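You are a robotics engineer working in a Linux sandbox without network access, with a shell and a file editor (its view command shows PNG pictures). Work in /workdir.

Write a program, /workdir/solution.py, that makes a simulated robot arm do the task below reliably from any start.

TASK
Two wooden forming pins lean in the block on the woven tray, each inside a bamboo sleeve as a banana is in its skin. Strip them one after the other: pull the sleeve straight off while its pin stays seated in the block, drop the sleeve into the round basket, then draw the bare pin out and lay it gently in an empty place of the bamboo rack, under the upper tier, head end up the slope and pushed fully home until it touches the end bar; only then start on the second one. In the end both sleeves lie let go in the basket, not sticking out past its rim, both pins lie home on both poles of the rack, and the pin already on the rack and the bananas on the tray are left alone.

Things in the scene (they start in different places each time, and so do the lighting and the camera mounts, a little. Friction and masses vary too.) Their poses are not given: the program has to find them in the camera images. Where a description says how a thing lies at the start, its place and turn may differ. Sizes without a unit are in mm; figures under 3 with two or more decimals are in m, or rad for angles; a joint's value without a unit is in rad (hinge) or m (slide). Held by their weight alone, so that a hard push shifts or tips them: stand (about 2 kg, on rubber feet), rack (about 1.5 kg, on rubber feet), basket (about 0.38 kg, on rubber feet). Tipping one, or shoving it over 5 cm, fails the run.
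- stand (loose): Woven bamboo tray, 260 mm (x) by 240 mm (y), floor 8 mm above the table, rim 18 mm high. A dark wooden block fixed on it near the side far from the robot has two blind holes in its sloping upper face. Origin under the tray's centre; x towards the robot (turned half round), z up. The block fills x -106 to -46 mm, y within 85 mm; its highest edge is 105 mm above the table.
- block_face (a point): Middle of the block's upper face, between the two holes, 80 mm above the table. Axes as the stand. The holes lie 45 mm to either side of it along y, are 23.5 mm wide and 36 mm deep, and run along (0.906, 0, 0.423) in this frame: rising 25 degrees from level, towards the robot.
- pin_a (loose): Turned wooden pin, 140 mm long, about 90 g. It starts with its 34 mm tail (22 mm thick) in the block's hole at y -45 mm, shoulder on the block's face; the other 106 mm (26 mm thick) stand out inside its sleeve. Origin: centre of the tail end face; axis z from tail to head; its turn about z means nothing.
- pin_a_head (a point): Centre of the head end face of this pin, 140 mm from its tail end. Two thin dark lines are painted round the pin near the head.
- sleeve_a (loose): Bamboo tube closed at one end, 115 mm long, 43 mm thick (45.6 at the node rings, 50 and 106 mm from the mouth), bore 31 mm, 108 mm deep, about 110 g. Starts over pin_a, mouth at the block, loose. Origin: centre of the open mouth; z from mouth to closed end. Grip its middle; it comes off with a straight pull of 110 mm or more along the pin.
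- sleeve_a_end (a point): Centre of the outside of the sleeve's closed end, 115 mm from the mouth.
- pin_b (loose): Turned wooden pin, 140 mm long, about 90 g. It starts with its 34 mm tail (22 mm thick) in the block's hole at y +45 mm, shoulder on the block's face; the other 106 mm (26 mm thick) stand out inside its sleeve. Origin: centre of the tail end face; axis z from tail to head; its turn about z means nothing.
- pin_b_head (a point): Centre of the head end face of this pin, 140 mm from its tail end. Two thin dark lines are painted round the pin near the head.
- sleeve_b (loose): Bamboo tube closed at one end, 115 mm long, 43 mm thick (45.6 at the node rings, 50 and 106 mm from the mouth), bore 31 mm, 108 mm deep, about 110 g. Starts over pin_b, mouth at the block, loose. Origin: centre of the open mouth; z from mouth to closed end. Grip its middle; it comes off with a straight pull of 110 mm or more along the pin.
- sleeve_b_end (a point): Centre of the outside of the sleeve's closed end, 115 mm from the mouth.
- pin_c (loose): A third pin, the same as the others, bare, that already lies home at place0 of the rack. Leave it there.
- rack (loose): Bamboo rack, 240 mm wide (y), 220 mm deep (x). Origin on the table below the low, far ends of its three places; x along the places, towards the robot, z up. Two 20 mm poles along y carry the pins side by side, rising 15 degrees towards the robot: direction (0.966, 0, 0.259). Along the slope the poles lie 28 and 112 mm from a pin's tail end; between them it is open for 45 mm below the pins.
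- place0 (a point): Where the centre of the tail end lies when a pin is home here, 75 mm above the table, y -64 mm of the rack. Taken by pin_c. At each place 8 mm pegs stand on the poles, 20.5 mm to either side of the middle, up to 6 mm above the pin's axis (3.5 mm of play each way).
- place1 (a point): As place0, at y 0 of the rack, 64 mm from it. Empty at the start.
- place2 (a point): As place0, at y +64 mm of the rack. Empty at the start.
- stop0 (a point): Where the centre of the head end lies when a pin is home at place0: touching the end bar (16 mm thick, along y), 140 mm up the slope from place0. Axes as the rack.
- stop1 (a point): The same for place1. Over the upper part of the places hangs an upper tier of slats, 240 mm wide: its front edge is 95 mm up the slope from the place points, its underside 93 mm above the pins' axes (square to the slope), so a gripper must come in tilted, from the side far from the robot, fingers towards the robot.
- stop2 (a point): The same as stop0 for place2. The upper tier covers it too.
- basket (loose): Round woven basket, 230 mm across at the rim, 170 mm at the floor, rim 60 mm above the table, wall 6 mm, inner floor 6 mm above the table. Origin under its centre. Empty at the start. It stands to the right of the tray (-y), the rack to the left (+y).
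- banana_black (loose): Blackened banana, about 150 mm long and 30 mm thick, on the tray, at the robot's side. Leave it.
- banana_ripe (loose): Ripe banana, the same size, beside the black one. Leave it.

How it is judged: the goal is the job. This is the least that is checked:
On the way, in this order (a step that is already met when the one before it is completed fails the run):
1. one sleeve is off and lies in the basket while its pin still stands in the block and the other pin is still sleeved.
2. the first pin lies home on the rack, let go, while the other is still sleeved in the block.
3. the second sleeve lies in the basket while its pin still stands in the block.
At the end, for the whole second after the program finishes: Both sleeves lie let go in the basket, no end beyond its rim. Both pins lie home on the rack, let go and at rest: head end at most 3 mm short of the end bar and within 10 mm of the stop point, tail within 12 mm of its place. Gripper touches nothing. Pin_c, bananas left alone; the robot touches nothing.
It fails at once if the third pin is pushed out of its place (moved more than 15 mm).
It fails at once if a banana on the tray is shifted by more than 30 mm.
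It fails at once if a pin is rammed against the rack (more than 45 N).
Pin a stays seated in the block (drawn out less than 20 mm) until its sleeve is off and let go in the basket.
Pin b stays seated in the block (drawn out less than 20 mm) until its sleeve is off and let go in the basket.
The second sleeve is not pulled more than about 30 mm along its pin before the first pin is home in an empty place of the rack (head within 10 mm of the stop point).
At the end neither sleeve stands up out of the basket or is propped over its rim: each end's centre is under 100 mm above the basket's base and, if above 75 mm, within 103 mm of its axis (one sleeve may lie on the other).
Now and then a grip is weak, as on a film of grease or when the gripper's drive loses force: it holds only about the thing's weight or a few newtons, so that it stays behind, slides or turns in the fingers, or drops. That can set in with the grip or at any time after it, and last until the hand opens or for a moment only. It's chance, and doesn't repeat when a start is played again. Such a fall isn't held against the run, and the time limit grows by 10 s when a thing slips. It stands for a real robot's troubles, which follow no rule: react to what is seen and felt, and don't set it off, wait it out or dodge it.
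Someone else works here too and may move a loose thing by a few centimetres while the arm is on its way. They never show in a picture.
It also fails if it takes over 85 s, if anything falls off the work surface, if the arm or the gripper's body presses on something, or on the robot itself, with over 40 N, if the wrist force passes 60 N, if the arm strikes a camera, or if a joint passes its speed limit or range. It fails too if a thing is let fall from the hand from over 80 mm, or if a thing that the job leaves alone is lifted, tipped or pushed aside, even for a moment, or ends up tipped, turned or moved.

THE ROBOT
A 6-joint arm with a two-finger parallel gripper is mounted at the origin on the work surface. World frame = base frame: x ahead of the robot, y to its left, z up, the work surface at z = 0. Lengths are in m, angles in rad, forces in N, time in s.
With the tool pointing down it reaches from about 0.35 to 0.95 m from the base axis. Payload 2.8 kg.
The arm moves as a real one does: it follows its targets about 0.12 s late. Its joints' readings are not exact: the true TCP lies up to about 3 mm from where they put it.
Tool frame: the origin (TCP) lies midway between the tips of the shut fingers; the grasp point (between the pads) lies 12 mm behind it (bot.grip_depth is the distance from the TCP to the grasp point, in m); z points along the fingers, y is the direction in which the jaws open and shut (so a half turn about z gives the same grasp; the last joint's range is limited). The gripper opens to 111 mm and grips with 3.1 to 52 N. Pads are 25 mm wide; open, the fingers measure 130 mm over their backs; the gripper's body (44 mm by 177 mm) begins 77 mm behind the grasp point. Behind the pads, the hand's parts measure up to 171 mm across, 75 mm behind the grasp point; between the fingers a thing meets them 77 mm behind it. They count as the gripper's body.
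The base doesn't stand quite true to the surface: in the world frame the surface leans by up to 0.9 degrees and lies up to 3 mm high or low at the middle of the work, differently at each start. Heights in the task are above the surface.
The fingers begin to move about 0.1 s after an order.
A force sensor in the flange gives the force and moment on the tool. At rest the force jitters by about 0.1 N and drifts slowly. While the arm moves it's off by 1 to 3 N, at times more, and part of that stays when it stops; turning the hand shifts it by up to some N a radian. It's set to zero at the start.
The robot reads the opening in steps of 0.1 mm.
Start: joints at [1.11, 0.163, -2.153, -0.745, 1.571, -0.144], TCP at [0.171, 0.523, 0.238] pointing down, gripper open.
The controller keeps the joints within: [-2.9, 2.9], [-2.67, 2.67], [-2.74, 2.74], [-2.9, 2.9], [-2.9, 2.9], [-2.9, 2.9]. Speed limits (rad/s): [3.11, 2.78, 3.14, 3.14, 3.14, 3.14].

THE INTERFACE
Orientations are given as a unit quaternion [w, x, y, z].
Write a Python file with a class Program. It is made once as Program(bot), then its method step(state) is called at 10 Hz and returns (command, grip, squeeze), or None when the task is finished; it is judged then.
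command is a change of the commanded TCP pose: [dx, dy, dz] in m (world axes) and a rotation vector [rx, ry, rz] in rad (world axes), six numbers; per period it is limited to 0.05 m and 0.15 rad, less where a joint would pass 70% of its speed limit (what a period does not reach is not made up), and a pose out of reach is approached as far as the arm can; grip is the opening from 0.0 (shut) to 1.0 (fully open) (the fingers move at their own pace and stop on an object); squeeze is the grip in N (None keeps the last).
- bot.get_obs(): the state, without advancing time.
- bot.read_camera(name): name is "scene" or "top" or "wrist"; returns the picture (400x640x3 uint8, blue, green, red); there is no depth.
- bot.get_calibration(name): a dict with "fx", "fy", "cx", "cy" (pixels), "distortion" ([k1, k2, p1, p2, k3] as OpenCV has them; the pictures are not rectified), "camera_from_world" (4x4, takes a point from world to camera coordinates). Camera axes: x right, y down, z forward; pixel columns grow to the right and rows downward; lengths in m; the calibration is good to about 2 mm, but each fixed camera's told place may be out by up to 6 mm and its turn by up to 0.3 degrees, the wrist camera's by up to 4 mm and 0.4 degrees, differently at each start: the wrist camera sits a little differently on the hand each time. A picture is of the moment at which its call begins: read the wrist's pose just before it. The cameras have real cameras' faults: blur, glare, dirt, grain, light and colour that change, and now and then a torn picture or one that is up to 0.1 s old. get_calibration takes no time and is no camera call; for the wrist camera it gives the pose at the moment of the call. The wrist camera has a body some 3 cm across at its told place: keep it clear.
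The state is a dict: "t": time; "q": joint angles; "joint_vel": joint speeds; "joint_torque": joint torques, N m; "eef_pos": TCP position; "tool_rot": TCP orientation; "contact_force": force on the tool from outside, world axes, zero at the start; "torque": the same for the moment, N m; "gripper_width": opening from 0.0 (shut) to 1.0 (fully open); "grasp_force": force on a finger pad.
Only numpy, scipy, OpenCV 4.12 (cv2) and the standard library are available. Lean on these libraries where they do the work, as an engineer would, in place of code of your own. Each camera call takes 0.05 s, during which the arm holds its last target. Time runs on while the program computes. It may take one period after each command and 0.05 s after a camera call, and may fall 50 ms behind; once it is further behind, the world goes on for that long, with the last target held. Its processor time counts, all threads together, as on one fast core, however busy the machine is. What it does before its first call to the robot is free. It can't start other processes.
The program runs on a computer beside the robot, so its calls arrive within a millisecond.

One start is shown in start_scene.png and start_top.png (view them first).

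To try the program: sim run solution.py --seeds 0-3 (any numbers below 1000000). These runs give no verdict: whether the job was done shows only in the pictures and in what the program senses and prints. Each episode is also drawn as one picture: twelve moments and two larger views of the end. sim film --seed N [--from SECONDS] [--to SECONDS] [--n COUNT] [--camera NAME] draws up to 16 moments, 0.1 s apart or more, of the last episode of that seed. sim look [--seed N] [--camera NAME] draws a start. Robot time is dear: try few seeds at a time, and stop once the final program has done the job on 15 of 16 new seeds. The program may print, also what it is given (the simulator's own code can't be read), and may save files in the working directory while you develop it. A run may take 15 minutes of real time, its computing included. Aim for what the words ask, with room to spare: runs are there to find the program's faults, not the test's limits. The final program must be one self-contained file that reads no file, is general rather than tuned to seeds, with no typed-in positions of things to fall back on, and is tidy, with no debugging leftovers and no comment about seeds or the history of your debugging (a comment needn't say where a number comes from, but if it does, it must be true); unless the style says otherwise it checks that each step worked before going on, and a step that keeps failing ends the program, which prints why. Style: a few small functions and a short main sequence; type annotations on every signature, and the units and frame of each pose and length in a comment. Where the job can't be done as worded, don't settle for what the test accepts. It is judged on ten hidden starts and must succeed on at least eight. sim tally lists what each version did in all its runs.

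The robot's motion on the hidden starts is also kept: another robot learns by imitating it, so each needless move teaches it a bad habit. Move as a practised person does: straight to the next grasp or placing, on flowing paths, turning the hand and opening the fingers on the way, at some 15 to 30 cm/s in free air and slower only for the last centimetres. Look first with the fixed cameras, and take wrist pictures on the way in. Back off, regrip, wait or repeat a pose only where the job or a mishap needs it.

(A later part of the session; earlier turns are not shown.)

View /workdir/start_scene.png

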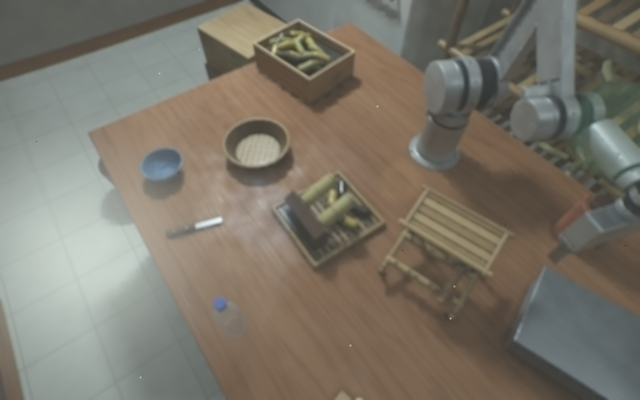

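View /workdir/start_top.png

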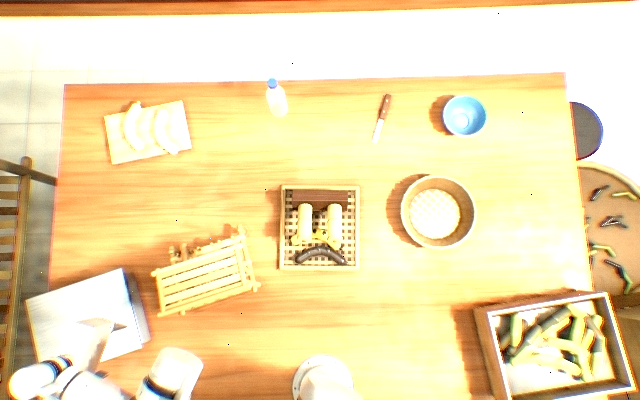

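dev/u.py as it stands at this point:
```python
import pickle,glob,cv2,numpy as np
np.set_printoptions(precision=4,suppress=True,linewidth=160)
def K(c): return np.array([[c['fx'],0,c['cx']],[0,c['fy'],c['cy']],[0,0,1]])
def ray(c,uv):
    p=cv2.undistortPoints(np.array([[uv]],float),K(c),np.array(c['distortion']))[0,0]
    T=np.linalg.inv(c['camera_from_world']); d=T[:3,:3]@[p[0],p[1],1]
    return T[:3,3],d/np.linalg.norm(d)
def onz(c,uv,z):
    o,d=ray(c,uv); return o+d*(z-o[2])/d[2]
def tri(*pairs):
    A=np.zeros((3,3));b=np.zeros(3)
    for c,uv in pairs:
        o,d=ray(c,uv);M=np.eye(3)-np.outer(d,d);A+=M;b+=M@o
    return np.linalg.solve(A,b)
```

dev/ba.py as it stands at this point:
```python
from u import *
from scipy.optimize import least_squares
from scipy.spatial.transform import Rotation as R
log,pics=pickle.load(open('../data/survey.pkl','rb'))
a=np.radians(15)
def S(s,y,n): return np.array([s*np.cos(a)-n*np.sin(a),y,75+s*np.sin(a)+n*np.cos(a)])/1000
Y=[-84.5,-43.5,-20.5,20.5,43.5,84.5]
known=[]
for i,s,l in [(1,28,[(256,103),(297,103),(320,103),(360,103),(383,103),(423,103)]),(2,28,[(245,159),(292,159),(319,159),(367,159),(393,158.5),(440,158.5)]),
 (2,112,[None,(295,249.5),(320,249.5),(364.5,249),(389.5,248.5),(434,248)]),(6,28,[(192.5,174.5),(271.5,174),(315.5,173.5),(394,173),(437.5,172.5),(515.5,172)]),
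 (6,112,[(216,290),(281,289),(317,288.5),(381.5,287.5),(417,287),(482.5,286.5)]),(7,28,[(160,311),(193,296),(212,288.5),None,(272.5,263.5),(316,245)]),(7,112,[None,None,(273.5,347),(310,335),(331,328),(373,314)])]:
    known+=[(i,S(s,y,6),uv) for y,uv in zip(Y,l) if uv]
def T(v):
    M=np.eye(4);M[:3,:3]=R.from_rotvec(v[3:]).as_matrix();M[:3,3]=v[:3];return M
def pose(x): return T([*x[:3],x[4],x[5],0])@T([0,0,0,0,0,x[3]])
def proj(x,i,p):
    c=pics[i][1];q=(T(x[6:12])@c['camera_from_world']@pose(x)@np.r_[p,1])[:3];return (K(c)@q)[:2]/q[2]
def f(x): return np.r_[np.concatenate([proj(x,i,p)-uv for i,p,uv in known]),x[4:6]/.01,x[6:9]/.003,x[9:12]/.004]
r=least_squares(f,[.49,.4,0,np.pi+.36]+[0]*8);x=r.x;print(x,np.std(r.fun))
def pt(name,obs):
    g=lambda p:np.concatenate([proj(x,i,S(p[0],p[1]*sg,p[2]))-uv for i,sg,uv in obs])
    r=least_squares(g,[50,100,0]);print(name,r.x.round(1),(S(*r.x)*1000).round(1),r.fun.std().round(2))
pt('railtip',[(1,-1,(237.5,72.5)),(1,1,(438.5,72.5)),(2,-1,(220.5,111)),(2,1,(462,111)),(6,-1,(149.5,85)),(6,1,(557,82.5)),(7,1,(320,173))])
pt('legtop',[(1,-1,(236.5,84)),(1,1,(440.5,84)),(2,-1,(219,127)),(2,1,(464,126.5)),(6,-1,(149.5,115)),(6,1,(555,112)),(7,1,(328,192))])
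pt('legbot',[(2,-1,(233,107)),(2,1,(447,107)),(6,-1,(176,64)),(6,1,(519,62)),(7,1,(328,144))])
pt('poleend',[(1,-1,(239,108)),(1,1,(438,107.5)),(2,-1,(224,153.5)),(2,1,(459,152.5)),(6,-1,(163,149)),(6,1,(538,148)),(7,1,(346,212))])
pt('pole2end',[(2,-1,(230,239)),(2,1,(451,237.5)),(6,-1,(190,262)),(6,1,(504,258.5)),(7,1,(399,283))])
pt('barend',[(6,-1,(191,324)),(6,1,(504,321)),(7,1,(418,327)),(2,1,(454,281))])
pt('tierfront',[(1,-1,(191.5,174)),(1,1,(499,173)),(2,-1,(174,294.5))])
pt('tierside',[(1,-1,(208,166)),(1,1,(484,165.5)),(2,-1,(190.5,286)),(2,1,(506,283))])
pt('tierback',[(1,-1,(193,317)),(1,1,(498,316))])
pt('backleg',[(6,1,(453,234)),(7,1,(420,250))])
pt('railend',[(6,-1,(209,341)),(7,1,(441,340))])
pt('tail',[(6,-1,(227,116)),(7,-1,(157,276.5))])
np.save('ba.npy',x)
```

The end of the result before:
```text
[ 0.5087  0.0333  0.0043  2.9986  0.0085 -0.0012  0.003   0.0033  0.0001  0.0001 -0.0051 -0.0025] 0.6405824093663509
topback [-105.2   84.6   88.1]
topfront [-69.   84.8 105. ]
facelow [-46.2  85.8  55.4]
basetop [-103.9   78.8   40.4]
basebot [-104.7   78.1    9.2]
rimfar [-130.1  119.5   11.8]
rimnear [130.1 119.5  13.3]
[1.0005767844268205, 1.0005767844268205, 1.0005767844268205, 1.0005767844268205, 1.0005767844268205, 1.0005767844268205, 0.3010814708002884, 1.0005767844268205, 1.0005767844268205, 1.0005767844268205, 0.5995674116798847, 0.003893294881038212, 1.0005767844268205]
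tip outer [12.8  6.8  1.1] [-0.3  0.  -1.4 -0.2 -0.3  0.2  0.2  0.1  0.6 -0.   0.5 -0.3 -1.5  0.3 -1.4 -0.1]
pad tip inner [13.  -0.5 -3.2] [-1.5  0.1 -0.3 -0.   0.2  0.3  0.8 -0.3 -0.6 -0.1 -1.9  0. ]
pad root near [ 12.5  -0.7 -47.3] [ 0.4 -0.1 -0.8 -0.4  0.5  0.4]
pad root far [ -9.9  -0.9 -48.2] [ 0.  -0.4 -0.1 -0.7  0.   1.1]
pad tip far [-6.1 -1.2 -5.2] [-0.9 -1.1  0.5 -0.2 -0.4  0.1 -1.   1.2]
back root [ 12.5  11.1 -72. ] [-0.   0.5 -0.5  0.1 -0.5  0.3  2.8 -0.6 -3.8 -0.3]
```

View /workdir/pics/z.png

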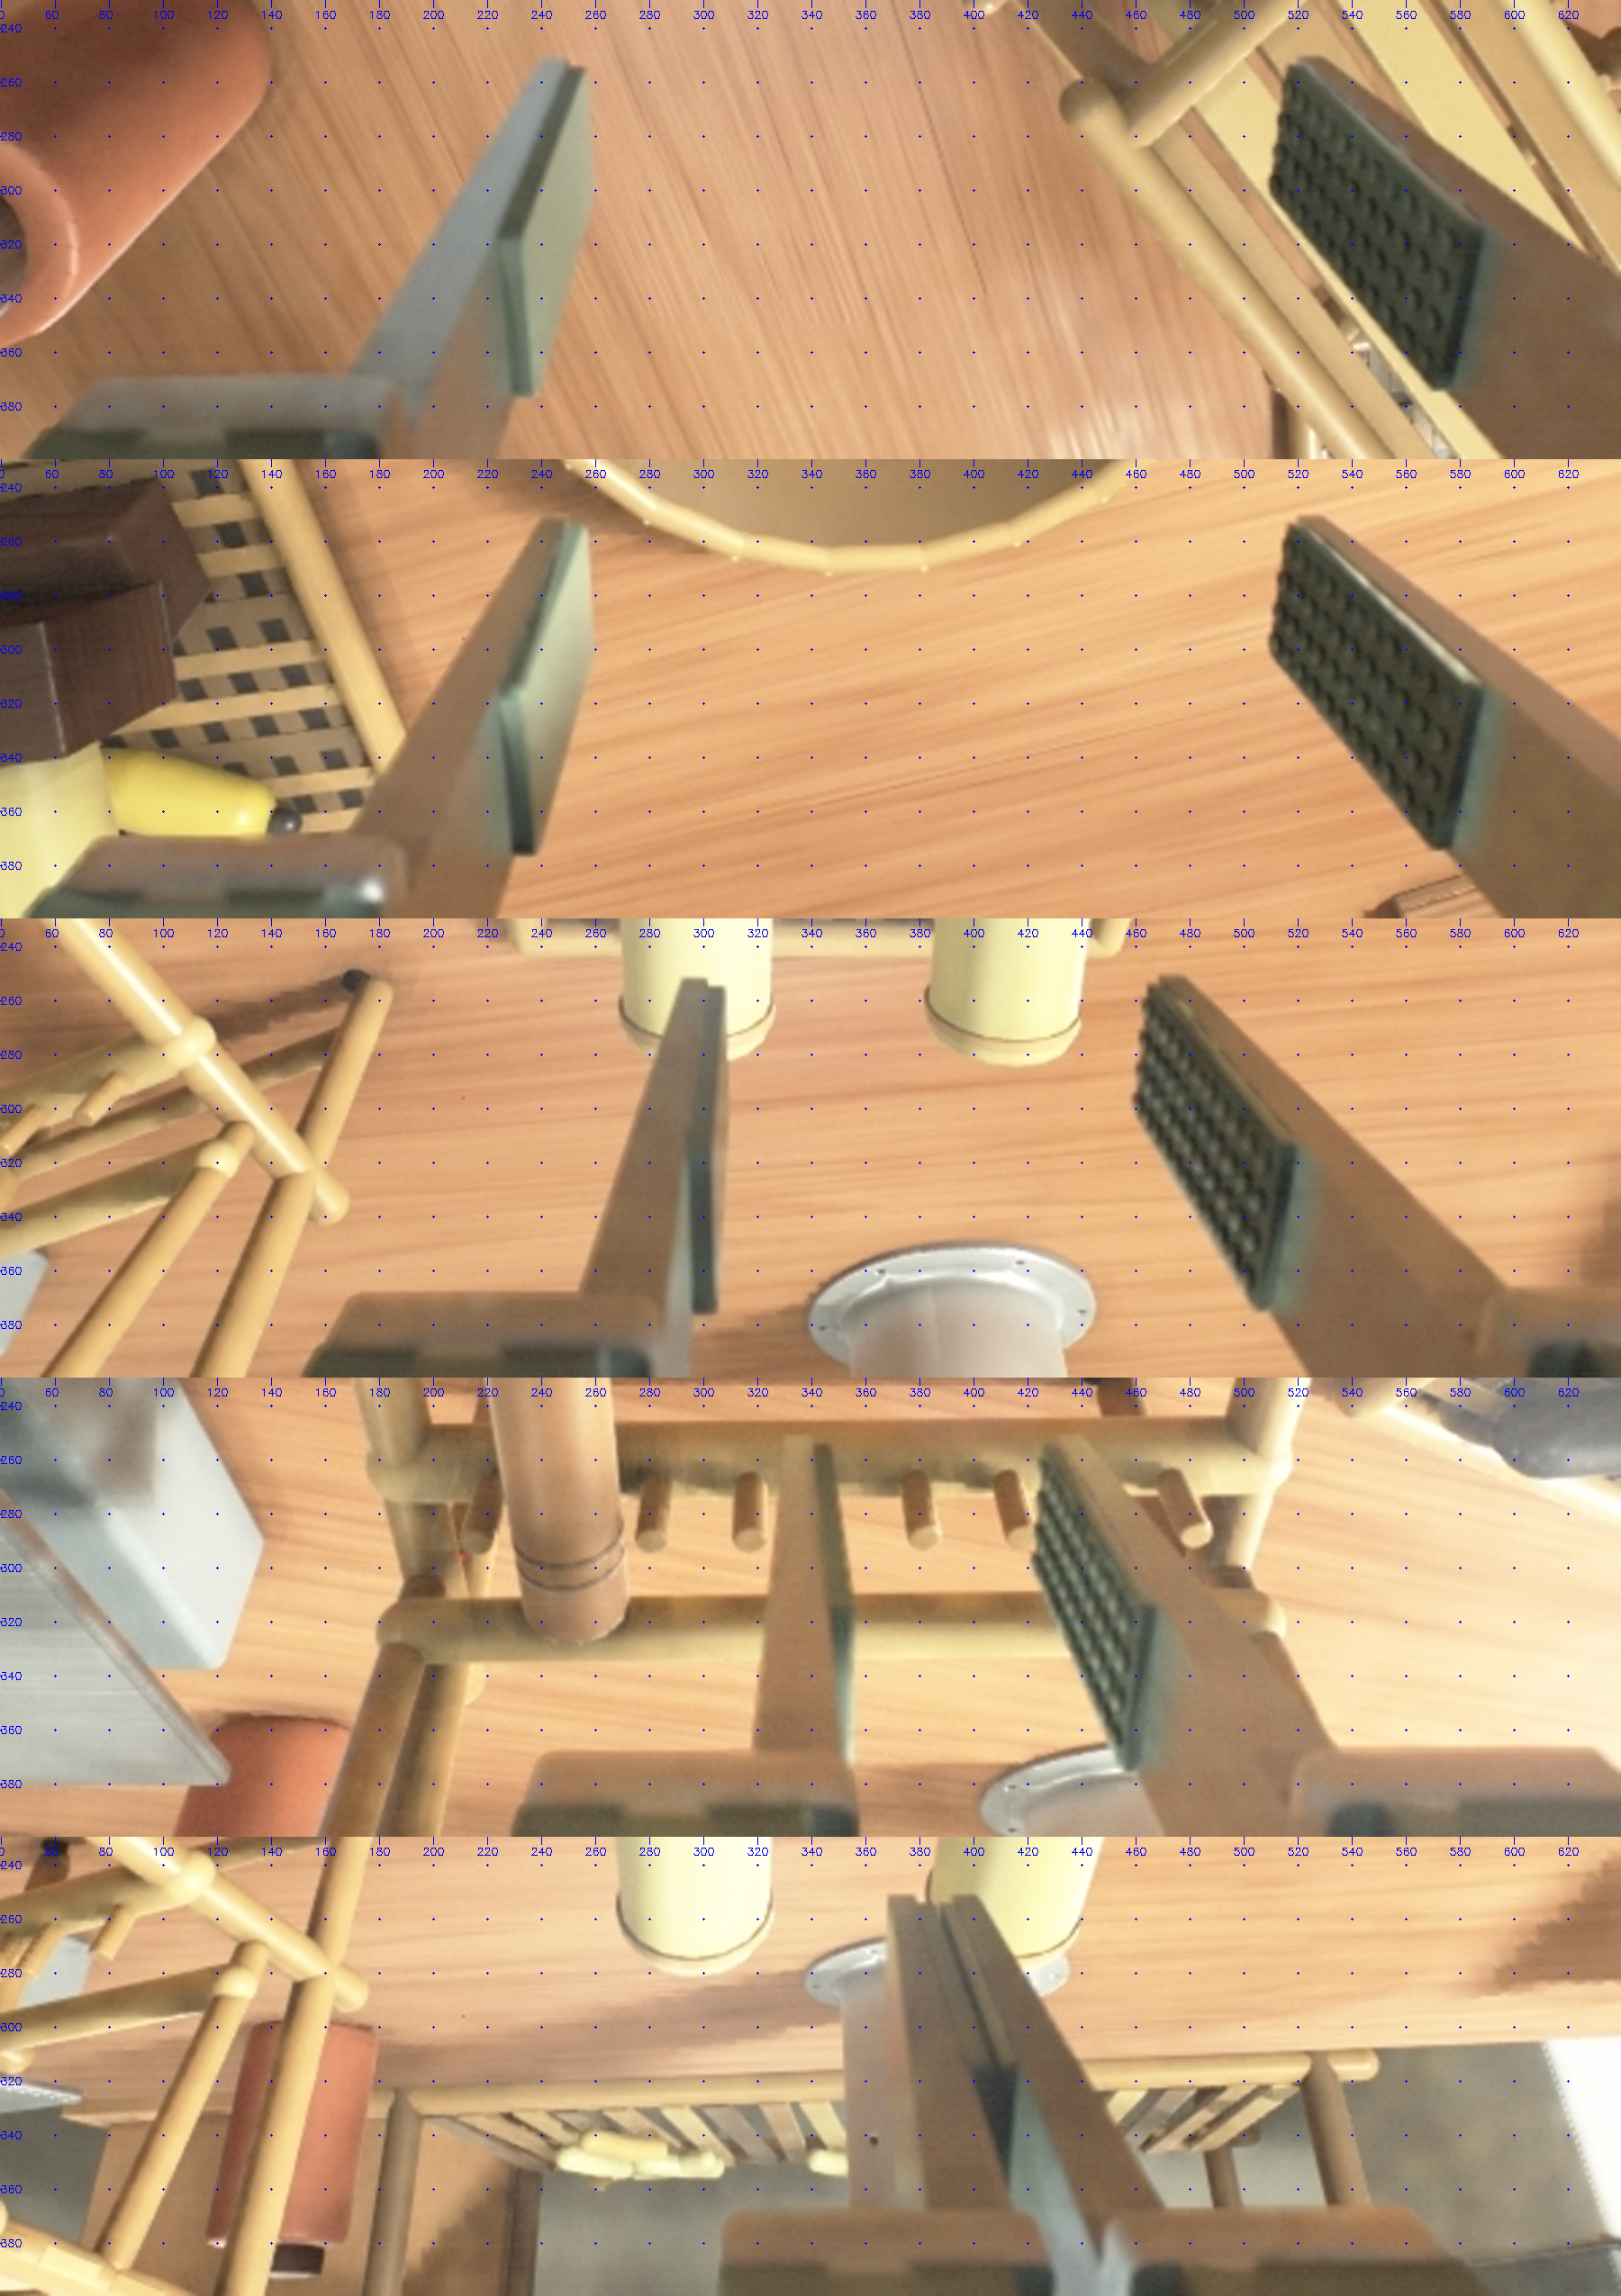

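```bash
cd /workdir/dev; cat > vis.py <<'E'
from __future__ import annotations

from collections import deque
from collections.abc import Callable, Generator, Sequence
from dataclasses import dataclass, field
from typing import Any

import cv2
import numpy as np
from scipy.ndimage import convolve1d, maximum_filter
from scipy.spatial.transform import Rotation, Slerp

cv2.setNumThreads(1)

Array = np.ndarray
Vec = Sequence[float] | Array
MM = 0.001
DEG = np.pi / 180


# ------------------------------------------------------------------ geometry

def shift(x: float = 0.0, y: float = 0.0, z: float = 0.0) -> Array:
    """Pure translation, m."""
    pose = np.eye(4)
    pose[:3, 3] = x, y, z
    return pose


def turn(x: float = 0.0, y: float = 0.0, z: float = 0.0) -> Array:
    """Pure rotation by a rotation vector, rad."""
    pose = np.eye(4)
    pose[:3, :3] = cv2.Rodrigues(np.array([x, y, z], float))[0]
    return pose


def inv(pose: Array) -> Array:
    return np.linalg.inv(pose)


def apply(pose: Array, points: Vec) -> Array:
    """Take points (m) from the pose's own frame to its parent frame."""
    return np.asarray(points) @ pose[:3, :3].T + pose[:3, 3]


def unit(vectors: Array) -> Array:
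    return vectors / (np.linalg.norm(vectors, axis=-1, keepdims=True) + 1e-12)


def rotvec(pose: Array) -> Array:
    """Rotation vector (rad) of a pose or rotation matrix."""
    return Rotation.from_matrix(pose[:3, :3]).as_rotvec()


def yaw_of(pose: Array) -> float:
    """Heading (rad) of the pose's x axis about the parent's z axis."""
    return float(np.arctan2(pose[1, 0], pose[0, 0]))


def gap(a: Array, b: Array) -> float:
    """Distance (m) between two poses; a turn counts as its arc at 0.1 m."""
    return float(np.linalg.norm(a[:3, 3] - b[:3, 3]) + 0.1 * np.linalg.norm(rotvec(inv(a) @ b)))


# -------------------------------------------------------------- shape models

@dataclass
class Shape:
    """Outline of a thing, in its own frame, m. The builders take mm in the frame `at`."""
    # rows: point, direction, signed radius (0 for a crease, else the rod's outline is that far aside)
    edges: Array = field(default_factory=lambda: np.zeros((0, 7)))
    # rows: end, axis, length, radius
    rods: Array = field(default_factory=lambda: np.zeros((0, 8)))
    # pairs: box frame from shape frame, half sizes
    boxes: list[tuple[Array, Array]] = field(default_factory=list)

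    def line(self, at: Array, *corners: Vec, radius: float = 0.0, step: float = 8.0) -> None:
        for a, b in zip(np.array(corners[:-1], float), np.array(corners[1:], float)):
            count = max(1, round(np.linalg.norm(b - a) / step))
            points = a + np.outer((np.arange(count) + 0.5) / count, b - a)
            rest = np.tile([*at[:3, :3] @ unit(b - a), radius * MM], (count, 1))
            self.edges = np.vstack([self.edges, np.c_[apply(at, points * MM), rest]])

    def rod(self, at: Array, a: Vec, b: Vec, radius: float, step: float = 8.0) -> None:
        for side in (-1, 1):
            self.line(at, a, b, radius=side * radius, step=step)
        a, b = apply(at, np.array([a, b]) * MM)
        self.rods = np.vstack([self.rods, [*a, *unit(b - a), np.linalg.norm(b - a), radius * MM]])

    def ring(self, at: Array, x: float, radius: float, count: int = 24) -> None:
        """A circle round the x axis."""
        angles = np.linspace(0, 2 * np.pi, count + 1)
        radius /= np.cos(np.pi / count)
        self.line(at, *[(x, radius * np.cos(a), radius * np.sin(a)) for a in angles], step=1000)

    def box(self, at: Array, low: Vec, high: Vec) -> None:
        """A solid that only hides what lies behind it."""
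        low, high = np.array(low) * MM, np.array(high) * MM
        self.boxes.append((inv(at @ shift(*(low + high) / 2)), (high - low) / 2))

    def hidden(self, eye: Array, points: Array) -> Array:
        """Which points the shape's solids hide from the eye (all in the shape's frame, m)."""
        rays = points - eye
        reach = 1 - 1.5 * MM / np.linalg.norm(rays, axis=1)
        axes, length, radius = self.rods[:, 3:6], self.rods[:, 6], self.rods[:, 7] * 0.95
        start = eye - self.rods[:, :3]
        along, rate = (start * axes).sum(1), rays @ axes.T + 1e-12
        a = (rays ** 2).sum(1)[:, None] - rate ** 2 + 1e-12
        b = rays @ start.T - rate * along
        root = np.sqrt(np.maximum(b * b - a * ((start ** 2).sum(1) - along ** 2 - radius ** 2), 0))
        caps = -along / rate, (length - along) / rate
        enter = np.maximum((-b - root) / a, np.minimum(*caps))
        leave = np.minimum((-b + root) / a, np.maximum(*caps))
        hidden = (np.maximum(enter, 0) < np.minimum(leave, reach[:, None])).any(1)
        for frame, half in self.boxes:
            origin, rate = apply(frame, eye), rays @ frame[:3, :3].T + 1e-12
            faces = (0.3 * MM - half - origin) / rate, (half - 0.3 * MM - origin) / rate
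            hidden |= np.minimum(*faces).max(1) < np.minimum(np.maximum(*faces).min(1), reach)
        return hidden


# Pins and sleeves have x along their axis here, from the tail end or the mouth.
# Slope frames have x up the slope, y across and z square to the slope.
OWN = np.eye(4)
BLOCK_FACE = shift(-0.0575, 0, 0.080) @ turn(y=-25 * DEG)   # slope frame in the stand's frame
RACK_SLOPE = shift(0, 0, 0.075) @ turn(y=-15 * DEG)         # slope frame at place1, in the rack's frame


def add_pin(shape: Shape, at: Array, step: float = 8.0) -> Shape:
    shape.rod(at, (0, 0, 0), (34, 0, 0), 11, step)
    shape.rod(at, (34, 0, 0), (140, 0, 0), 13, step)
    for x, radius in ((0, 11), (34, 13), (140, 13)):
        shape.ring(at, x, radius, round(96 / step))
    return shape


def add_sleeve(shape: Shape, at: Array, step: float = 8.0) -> Shape:
    shape.rod(at, (0, 0, 0), (115, 0, 0), 21.5, step)
    for x, radius in ((0, 21.5), (50, 22.5), (106, 22.5), (115, 21.5)):
        shape.ring(at, x, radius, round(128 / step))
    return shape


def stand_shape() -> Shape:
    shape = Shape()
    rim = [(130, 120, 12), (-130, 120, 12), (-130, -120, 12), (130, -120, 12)]
    for a, b in zip(rim, rim[1:] + rim[:1]):
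        shape.rod(OWN, a, b, 7, step=12)
    shape.box(BLOCK_FACE, (-40, -85, -27.5), (0, 85, 27.5))
    shape.box(OWN, (-104, -79, 8), (-55, 79, 40))
    shape.line(BLOCK_FACE, (0, -85, 27.5), (0, 85, 27.5), (-40, 85, 27.5), (-40, -85, 27.5), (0, -85, 27.5), step=5)
    for y in (-85, 85):
        shape.line(BLOCK_FACE, (0, y, 27.5), (0, y, -27.5), (-40, y, -27.5), (-40, y, 27.5))
    shape.line(BLOCK_FACE, (0, -85, -27.5), (0, 85, -27.5))
    return shape


def rack_shape() -> Shape:
    shape = Shape()
    for x, z, half, radius in ((28, -23, 108, 10), (112, -23, 108, 10), (148, 0, 108, 8),
                               (101, 100, 120, 7), (214, 100, 120, 7)):
        shape.rod(RACK_SLOPE, (x, -half, z), (x, half, z), radius)
    for y in (-108, 108):
        shape.rod(RACK_SLOPE, (-10, y, -23), (195, y, -23), 9)
        shape.rod(RACK_SLOPE, (95, y, 100), (214, y, 100), 7)
        shape.rod(OWN, (8, y, 8), (8, y, 60), 8)
        shape.rod(OWN, (186, y, 8), (186, y, 225), 8, step=16)
    for x in (28, 112):
        for y in np.add.outer([-64, 0, 64], [-20.5, 20.5]).ravel():
            shape.rod(RACK_SLOPE, (x, y, -12), (x, y, 6), 4, step=6)
    shape.box(RACK_SLOPE, (101, -108, 96), (214, 108, 100))
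    return add_pin(shape, RACK_SLOPE @ shift(y=-0.064))


def basket_shape() -> Shape:
    shape = Shape()
    rim = [(114 * np.cos(a), 114 * np.sin(a), 60) for a in np.linspace(0, 2 * np.pi, 41)]
    for a, b in zip(rim, rim[1:]):
        shape.rod(OWN, a, b, 4.5)
    return shape


def finger_shape(opening: float) -> Shape:
    """Both fingers in the tool frame, at an opening in m."""
    shape = Shape()
    for side in (-1, 1):
        at = shift(y=side * opening / 2) @ np.diag([1, side, 1, 1])
        shape.line(at, (12.5, 0, -3), (-6.5, 0, -3), (-10, 0, -47.5), step=3)
        shape.line(at, (12.5, 0, -47.5), (-10, 0, -47.5), step=3)
        shape.line(at, (12.5, 3, 1), (12.5, 6.8, 1), (12.5, 10.5, -65), step=3)
    return shape


# -------------------------------------------------------------------- vision

class View:
    """One rectified picture, prepared for matching edges."""

    def __init__(self, picture: Array, calibration: dict[str, Any], camera_from_world: Array) -> None:
        self.matrix = np.array([[calibration["fx"], 0, calibration["cx"]],
                                [0, calibration["fy"], calibration["cy"]], [0, 0, 1]])
        self.camera_from_world = camera_from_world
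        if np.any(calibration["distortion"]):
            picture = cv2.undistort(picture, self.matrix, np.asarray(calibration["distortion"]))
        self.picture = picture
        self.clear = np.zeros(picture.shape[:2], np.uint8)   # 1 where nothing known is in the way
        self.clear[4:-4, 4:-4] = 1
        # Brightness and two colour contrasts, each in units of its own grain.
        levels = np.log(np.arange(256, dtype=np.float32) + 0.15 * picture[::8, ::8].mean() + 1)
        mixing = np.array([[0.2, 0.5, 0.3], [0, 1, -1], [1, -0.5, -0.5]], np.float32)
        colour = cv2.GaussianBlur(cv2.transform(cv2.LUT(picture, levels.astype(np.float32)), mixing), (0, 0), 0.8)
        grain = np.abs(colour[1::6, 1::6] - colour[:-1:6, :-1:6]).reshape(-1, 3)
        self.colour = cv2.transform(colour, np.diag(1 / (np.percentile(grain, 70, axis=0) + 0.001)))
        self.cache: dict[float, Array] = {}

    def project(self, points: Array) -> Array:
        """Pixels of points given in the camera's frame, m."""
        return points[..., :2] / np.maximum(points[..., 2:], 0.01) * self.matrix.diagonal()[:2] + self.matrix[:2, 2]

    def cover(self, points: Array) -> None:
        """Ignore the part of the picture behind the hull of these points (world, m)."""
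        pixels = self.project(apply(self.camera_from_world, points))
        cv2.fillConvexPoly(self.clear, cv2.convexHull(pixels.astype(np.int32)), 0)

    def directions(self, blur: float) -> Array:
        """Edge direction at each pixel as (cos, sin) of twice its angle, faded where edges are weak."""
        if blur not in self.cache:
            dx, dy = (cv2.Sobel(self.colour, -1, *order, scale=1 / 8) for order in ((1, 0), (0, 1)))
            xx, yy, xy = (cv2.transform(p, np.ones((1, 3))) for p in (dx * dx, dy * dy, dx * dy))
            weight = self.clear / (xx + yy + 8)
            self.cache[blur] = cv2.GaussianBlur(cv2.merge([(xx - yy) * weight, 2 * xy * weight]), (0, 0), blur)
        return self.cache[blur]

    def outline(self, shape: Shape, pose: Array, clip: bool = True) -> tuple[Array, Array, Array]:
        """The shape's visible edge points (its own frame, m), their pixels and their normals in the picture."""
        camera = self.camera_from_world @ pose
        eye = inv(camera)[:3, 3]
        points, along = shape.edges[:, :3], shape.edges[:, 3:6]
        points = points + shape.edges[:, 6:] * unit(np.cross(along, points - eye))
        pixels = self.project(apply(camera, points))
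        tangents = unit(self.project(apply(camera, points + along * MM)) - pixels)
        keep = apply(camera, points)[:, 2] > 0.04
        if clip:
            column, row = np.clip(pixels, 0, np.array(self.clear.shape[::-1]) - 1).astype(int).T
            keep &= self.clear[row, column] > 0
        keep[keep] = ~shape.hidden(eye, points[keep])
        return points[keep], pixels[keep], tangents[keep] @ [[0, 1], [-1, 0]]

    def edge_offsets(self, pixels: Array, normals: Array, reach: int) -> tuple[Array, Array]:
        """Offsets (pixels, along the normals) and strengths (0 to 1) of the edges near each pixel."""
        steps = np.arange(-reach - 2, reach + 3)
        across = pixels[:, None] + normals[:, None] * steps[:, None]
        tangents = (normals @ [[0, 1], [-1, 0]])[:, None]
        strips = [cv2.remap(self.colour, (across + k * tangents).astype(np.float32), None, cv2.INTER_LINEAR,
                            borderMode=cv2.BORDER_REPLICATE) for k in (-2, 0, 2)]
        profile = sum(strips) / 3
        slope = np.linalg.norm(profile[:, 2:] - profile[:, :-2], axis=2) / 2
        askew = np.linalg.norm(strips[2] - strips[0], axis=2)[:, 2:-2] / 4
        left, mid, right = slope[:, :-2], slope[:, 1:-1], slope[:, 2:]
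        peak = (mid > left) & (mid >= right)
        offsets = steps[2:-2] + peak * (right - left) / (2 * np.maximum(2 * mid - left - right, 1e-6))
        return offsets, peak * mid ** 2 / (mid ** 2 + 6 * askew ** 2 + 4)


@dataclass
class Match:
    pose: Array      # the thing in the world frame
    quality: float   # mean strength of the edges found on the outline, 0 to 1
    count: int       # outline points in view


def fit(views: Sequence[View], shape: Shape, pose: Array, slack: Vec, reaches: Sequence[int] = (10, 4)) -> Match:
    """Pull the outline onto the pictures' edges. `slack`: the pose's uncertainty, own frame, m and rad."""
    prior, moved = np.diag(1 / np.square(slack)), np.zeros(6)
    for reach in reaches:
        rows = []
        for view in views:
            points, pixels, normals = view.outline(shape, pose)
            if len(points):
                camera = view.camera_from_world @ pose
                seen = apply(camera, points)
                pull = normals * view.matrix.diagonal()[:2] / seen[:, 2:]
                pull = np.c_[pull, -(pull * seen[:, :2]).sum(1) / seen[:, 2]] @ camera[:3, :3]
                rows.append((np.c_[pull, np.cross(points, pull)], *view.edge_offsets(pixels, normals, reach)))
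        if not rows:
            return Match(pose, 0.0, 0)
        jacobian, offsets, strength = map(np.concatenate, zip(*rows))
        change = np.zeros(6)
        for spread in np.geomspace(reach / 2, max(reach / 7, 0.8), 6):
            likely = strength * np.exp(-0.5 * ((offsets - (jacobian @ change)[:, None]) / spread) ** 2)
            weight = likely / (likely.sum(1, keepdims=True) + 0.3) / (2 * spread) ** 2
            change = np.linalg.solve(jacobian.T * weight.sum(1) @ jacobian + prior,
                                     jacobian.T @ (weight * offsets).sum(1) - prior @ moved)
        pose, moved = pose @ shift(*change[:3]) @ turn(*change[3:]), moved + change
    return Match(pose, float(likely.max(1).mean()), len(likely))


def search(views: Sequence[View], shape: Shape, starts: Sequence[Array], offsets: Array,
           blur: float, keep: int = 3) -> list[Array]:
    """The poses that best line up with the edges, among the starts (world) moved by a grid of offsets (world, m)."""
    grid = offsets.reshape(-1, 3)
    scores = np.zeros((len(starts), len(grid)), np.float32)
    for score, start in zip(scores, starts):
        for view in views:
            points, _, normals = view.outline(shape, start, clip=False)
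            some = np.linspace(0, len(points) - 1, min(len(points), 130)).astype(int)
            lens = view.matrix @ view.camera_from_world[:3]
            here = np.float32(apply(start, points[some]) @ lens[:, :3].T + lens[:, 3]).T[:, :, None]
            moves = np.float32(lens[:, :3] @ grid.T)[:, None]
            u, v, depth = here + moves
            found = cv2.remap(view.directions(blur), u / depth, v / depth, cv2.INTER_NEAREST)
            x, y = np.float32(normals[some].T)
            score += ((x * x - y * y) @ found[..., 0] + (2 * x * y) @ found[..., 1]) / len(some)
    scores = scores.reshape(len(starts), *offsets.shape[:-1])
    peaks = np.flatnonzero(scores == maximum_filter(scores, 3))
    best = peaks[np.argsort(-scores.flat[peaks])[:keep]]
    return [shift(*grid[i % len(grid)]) @ starts[i // len(grid)] for i in best]


def lattice(frame: Array, half_x: float, half_y: float, step: float) -> Array:
    """A grid of offsets (world, m) in the xy plane of a frame."""
    x, y = np.meshgrid(*(np.arange(-half, half + step / 2, step) for half in (half_x, half_y)))
    return x[..., None] * frame[:3, 0] + y[..., None] * frame[:3, 1]
E
cat > dbg.py <<'E'
from u import *
import vis as V
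from vis import *
def draw(view,items,f=2):
    im=cv2.resize(view.picture,None,fx=f,fy=f,interpolation=cv2.INTER_CUBIC)
    im=np.clip(im*max(1,110/im.mean()),0,255).astype(np.uint8)
    for sh,p in items:
        _,px,n=view.outline(sh,p)
        for q,m in zip(px,n):
            t=np.array([-m[1],m[0]])*1.5;a=((q+.5)*f-.5-t);b=((q+.5)*f-.5+t)
            cv2.line(im,tuple((a*16).astype(int)),tuple((b*16).astype(int)),(255,0,0),1,cv2.LINE_AA,4)
    return im
def mont(ims,n,path):
    ims=ims+[ims[0]*0]*(-len(ims)%n)
    cv2.imwrite(path,np.vstack([np.hstack(ims[i:i+n]) for i in range(0,len(ims),n)]))
def pp(p): return f'{(p[:3,3]*1000).round(1)} yaw {np.degrees(yaw_of(p))%360:.1f} tilt {np.degrees(p[:2,2]).round(1)}'
def toolpose(s):
    T=np.eye(4);T[:3,:3]=Rotation.from_quat(s['tool_rot'],scalar_first=True).as_matrix();T[:3,3]=s['eef_pos'];return T
E
cat > t1.py <<'E'
from dbg import *
import time
log,pics=pickle.load(open('../data/survey.pkl','rb'))
E=shift(.003,.003,0)@turn(0,-.005,-.0025)
rack=rack_shape();st=stand_shape()
for y in(-.045,.045): add_sleeve(st,BLOCK_FACE@shift(0,y,-.0025))
ims=[]
for i in [1,2,4,6,8,9,10,12]:
    s,c,im=pics[i];t=time.process_time();v=View(im,c,E@c['camera_from_world']);t1=time.process_time()
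    sh,p=(rack,shift(.5,.4137,.006)@turn(z=3.4995)) if i<8 else (st,shift(.5087,.0333,.004)@turn(z=3)) if i<12 else (basket_shape(),shift(.627,-.324,0))
    m=fit([v],sh,p,[.01,.01,.005,.01,.01,.05],(14,8,4));print(i,pp(m.pose),m.quality,m.count,t1-t,time.process_time()-t1)
    ims.append(draw(v,[(sh,m.pose),(finger_shape(s['gripper_width']*.111),toolpose(s))],1.5))
mont(ims,2,'../pics/z.png')
E
python3 t1.py
```

View /workdir/pics/z.png

```text
1 [500.9 414.1   8. ] yaw 200.6 tilt [-0.1 -0.1] 0.3918819155442335 277 0.013307289999999972 0.0159914109999999
2 [501.7 414.9   8.5] yaw 200.4 tilt [-0.2 -0.6] 0.4367239488595894 411 0.051031781999999914 0.01947505500000002
4 [500.6 414.3   6.7] yaw 200.3 tilt [ 0.2 -0.3] 0.40004457473167543 367 0.0354661730000001 0.01675113599999989
6 [500.5 414.2   6.3] yaw 200.2 tilt [ 0.4 -0.4] 0.3827110298661973 369 0.038431223999999986 0.017866674000000193
8 [506.5  32.5   1.4] yaw 171.9 tilt [0.3 0.1] 0.3226780943583653 345 0.005428379000000039 0.015817264999999914
9 [507.8  33.5   3.7] yaw 171.9 tilt [-0.  -0.5] 0.47640467198502684 399 0.02147749500000007 0.01720899599999992
10 [506.5  33.5   3.1] yaw 171.9 tilt [ 0.1 -0.3] 0.37380438905134683 298 0.02621859500000001 0.008030637999999923
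12 [ 631.7 -325.5   -6.3] yaw 359.9 tilt [ 0.1 -0.1] 0.5099941218484487 129 0.0030988970000001004 0.008948726999999934
```

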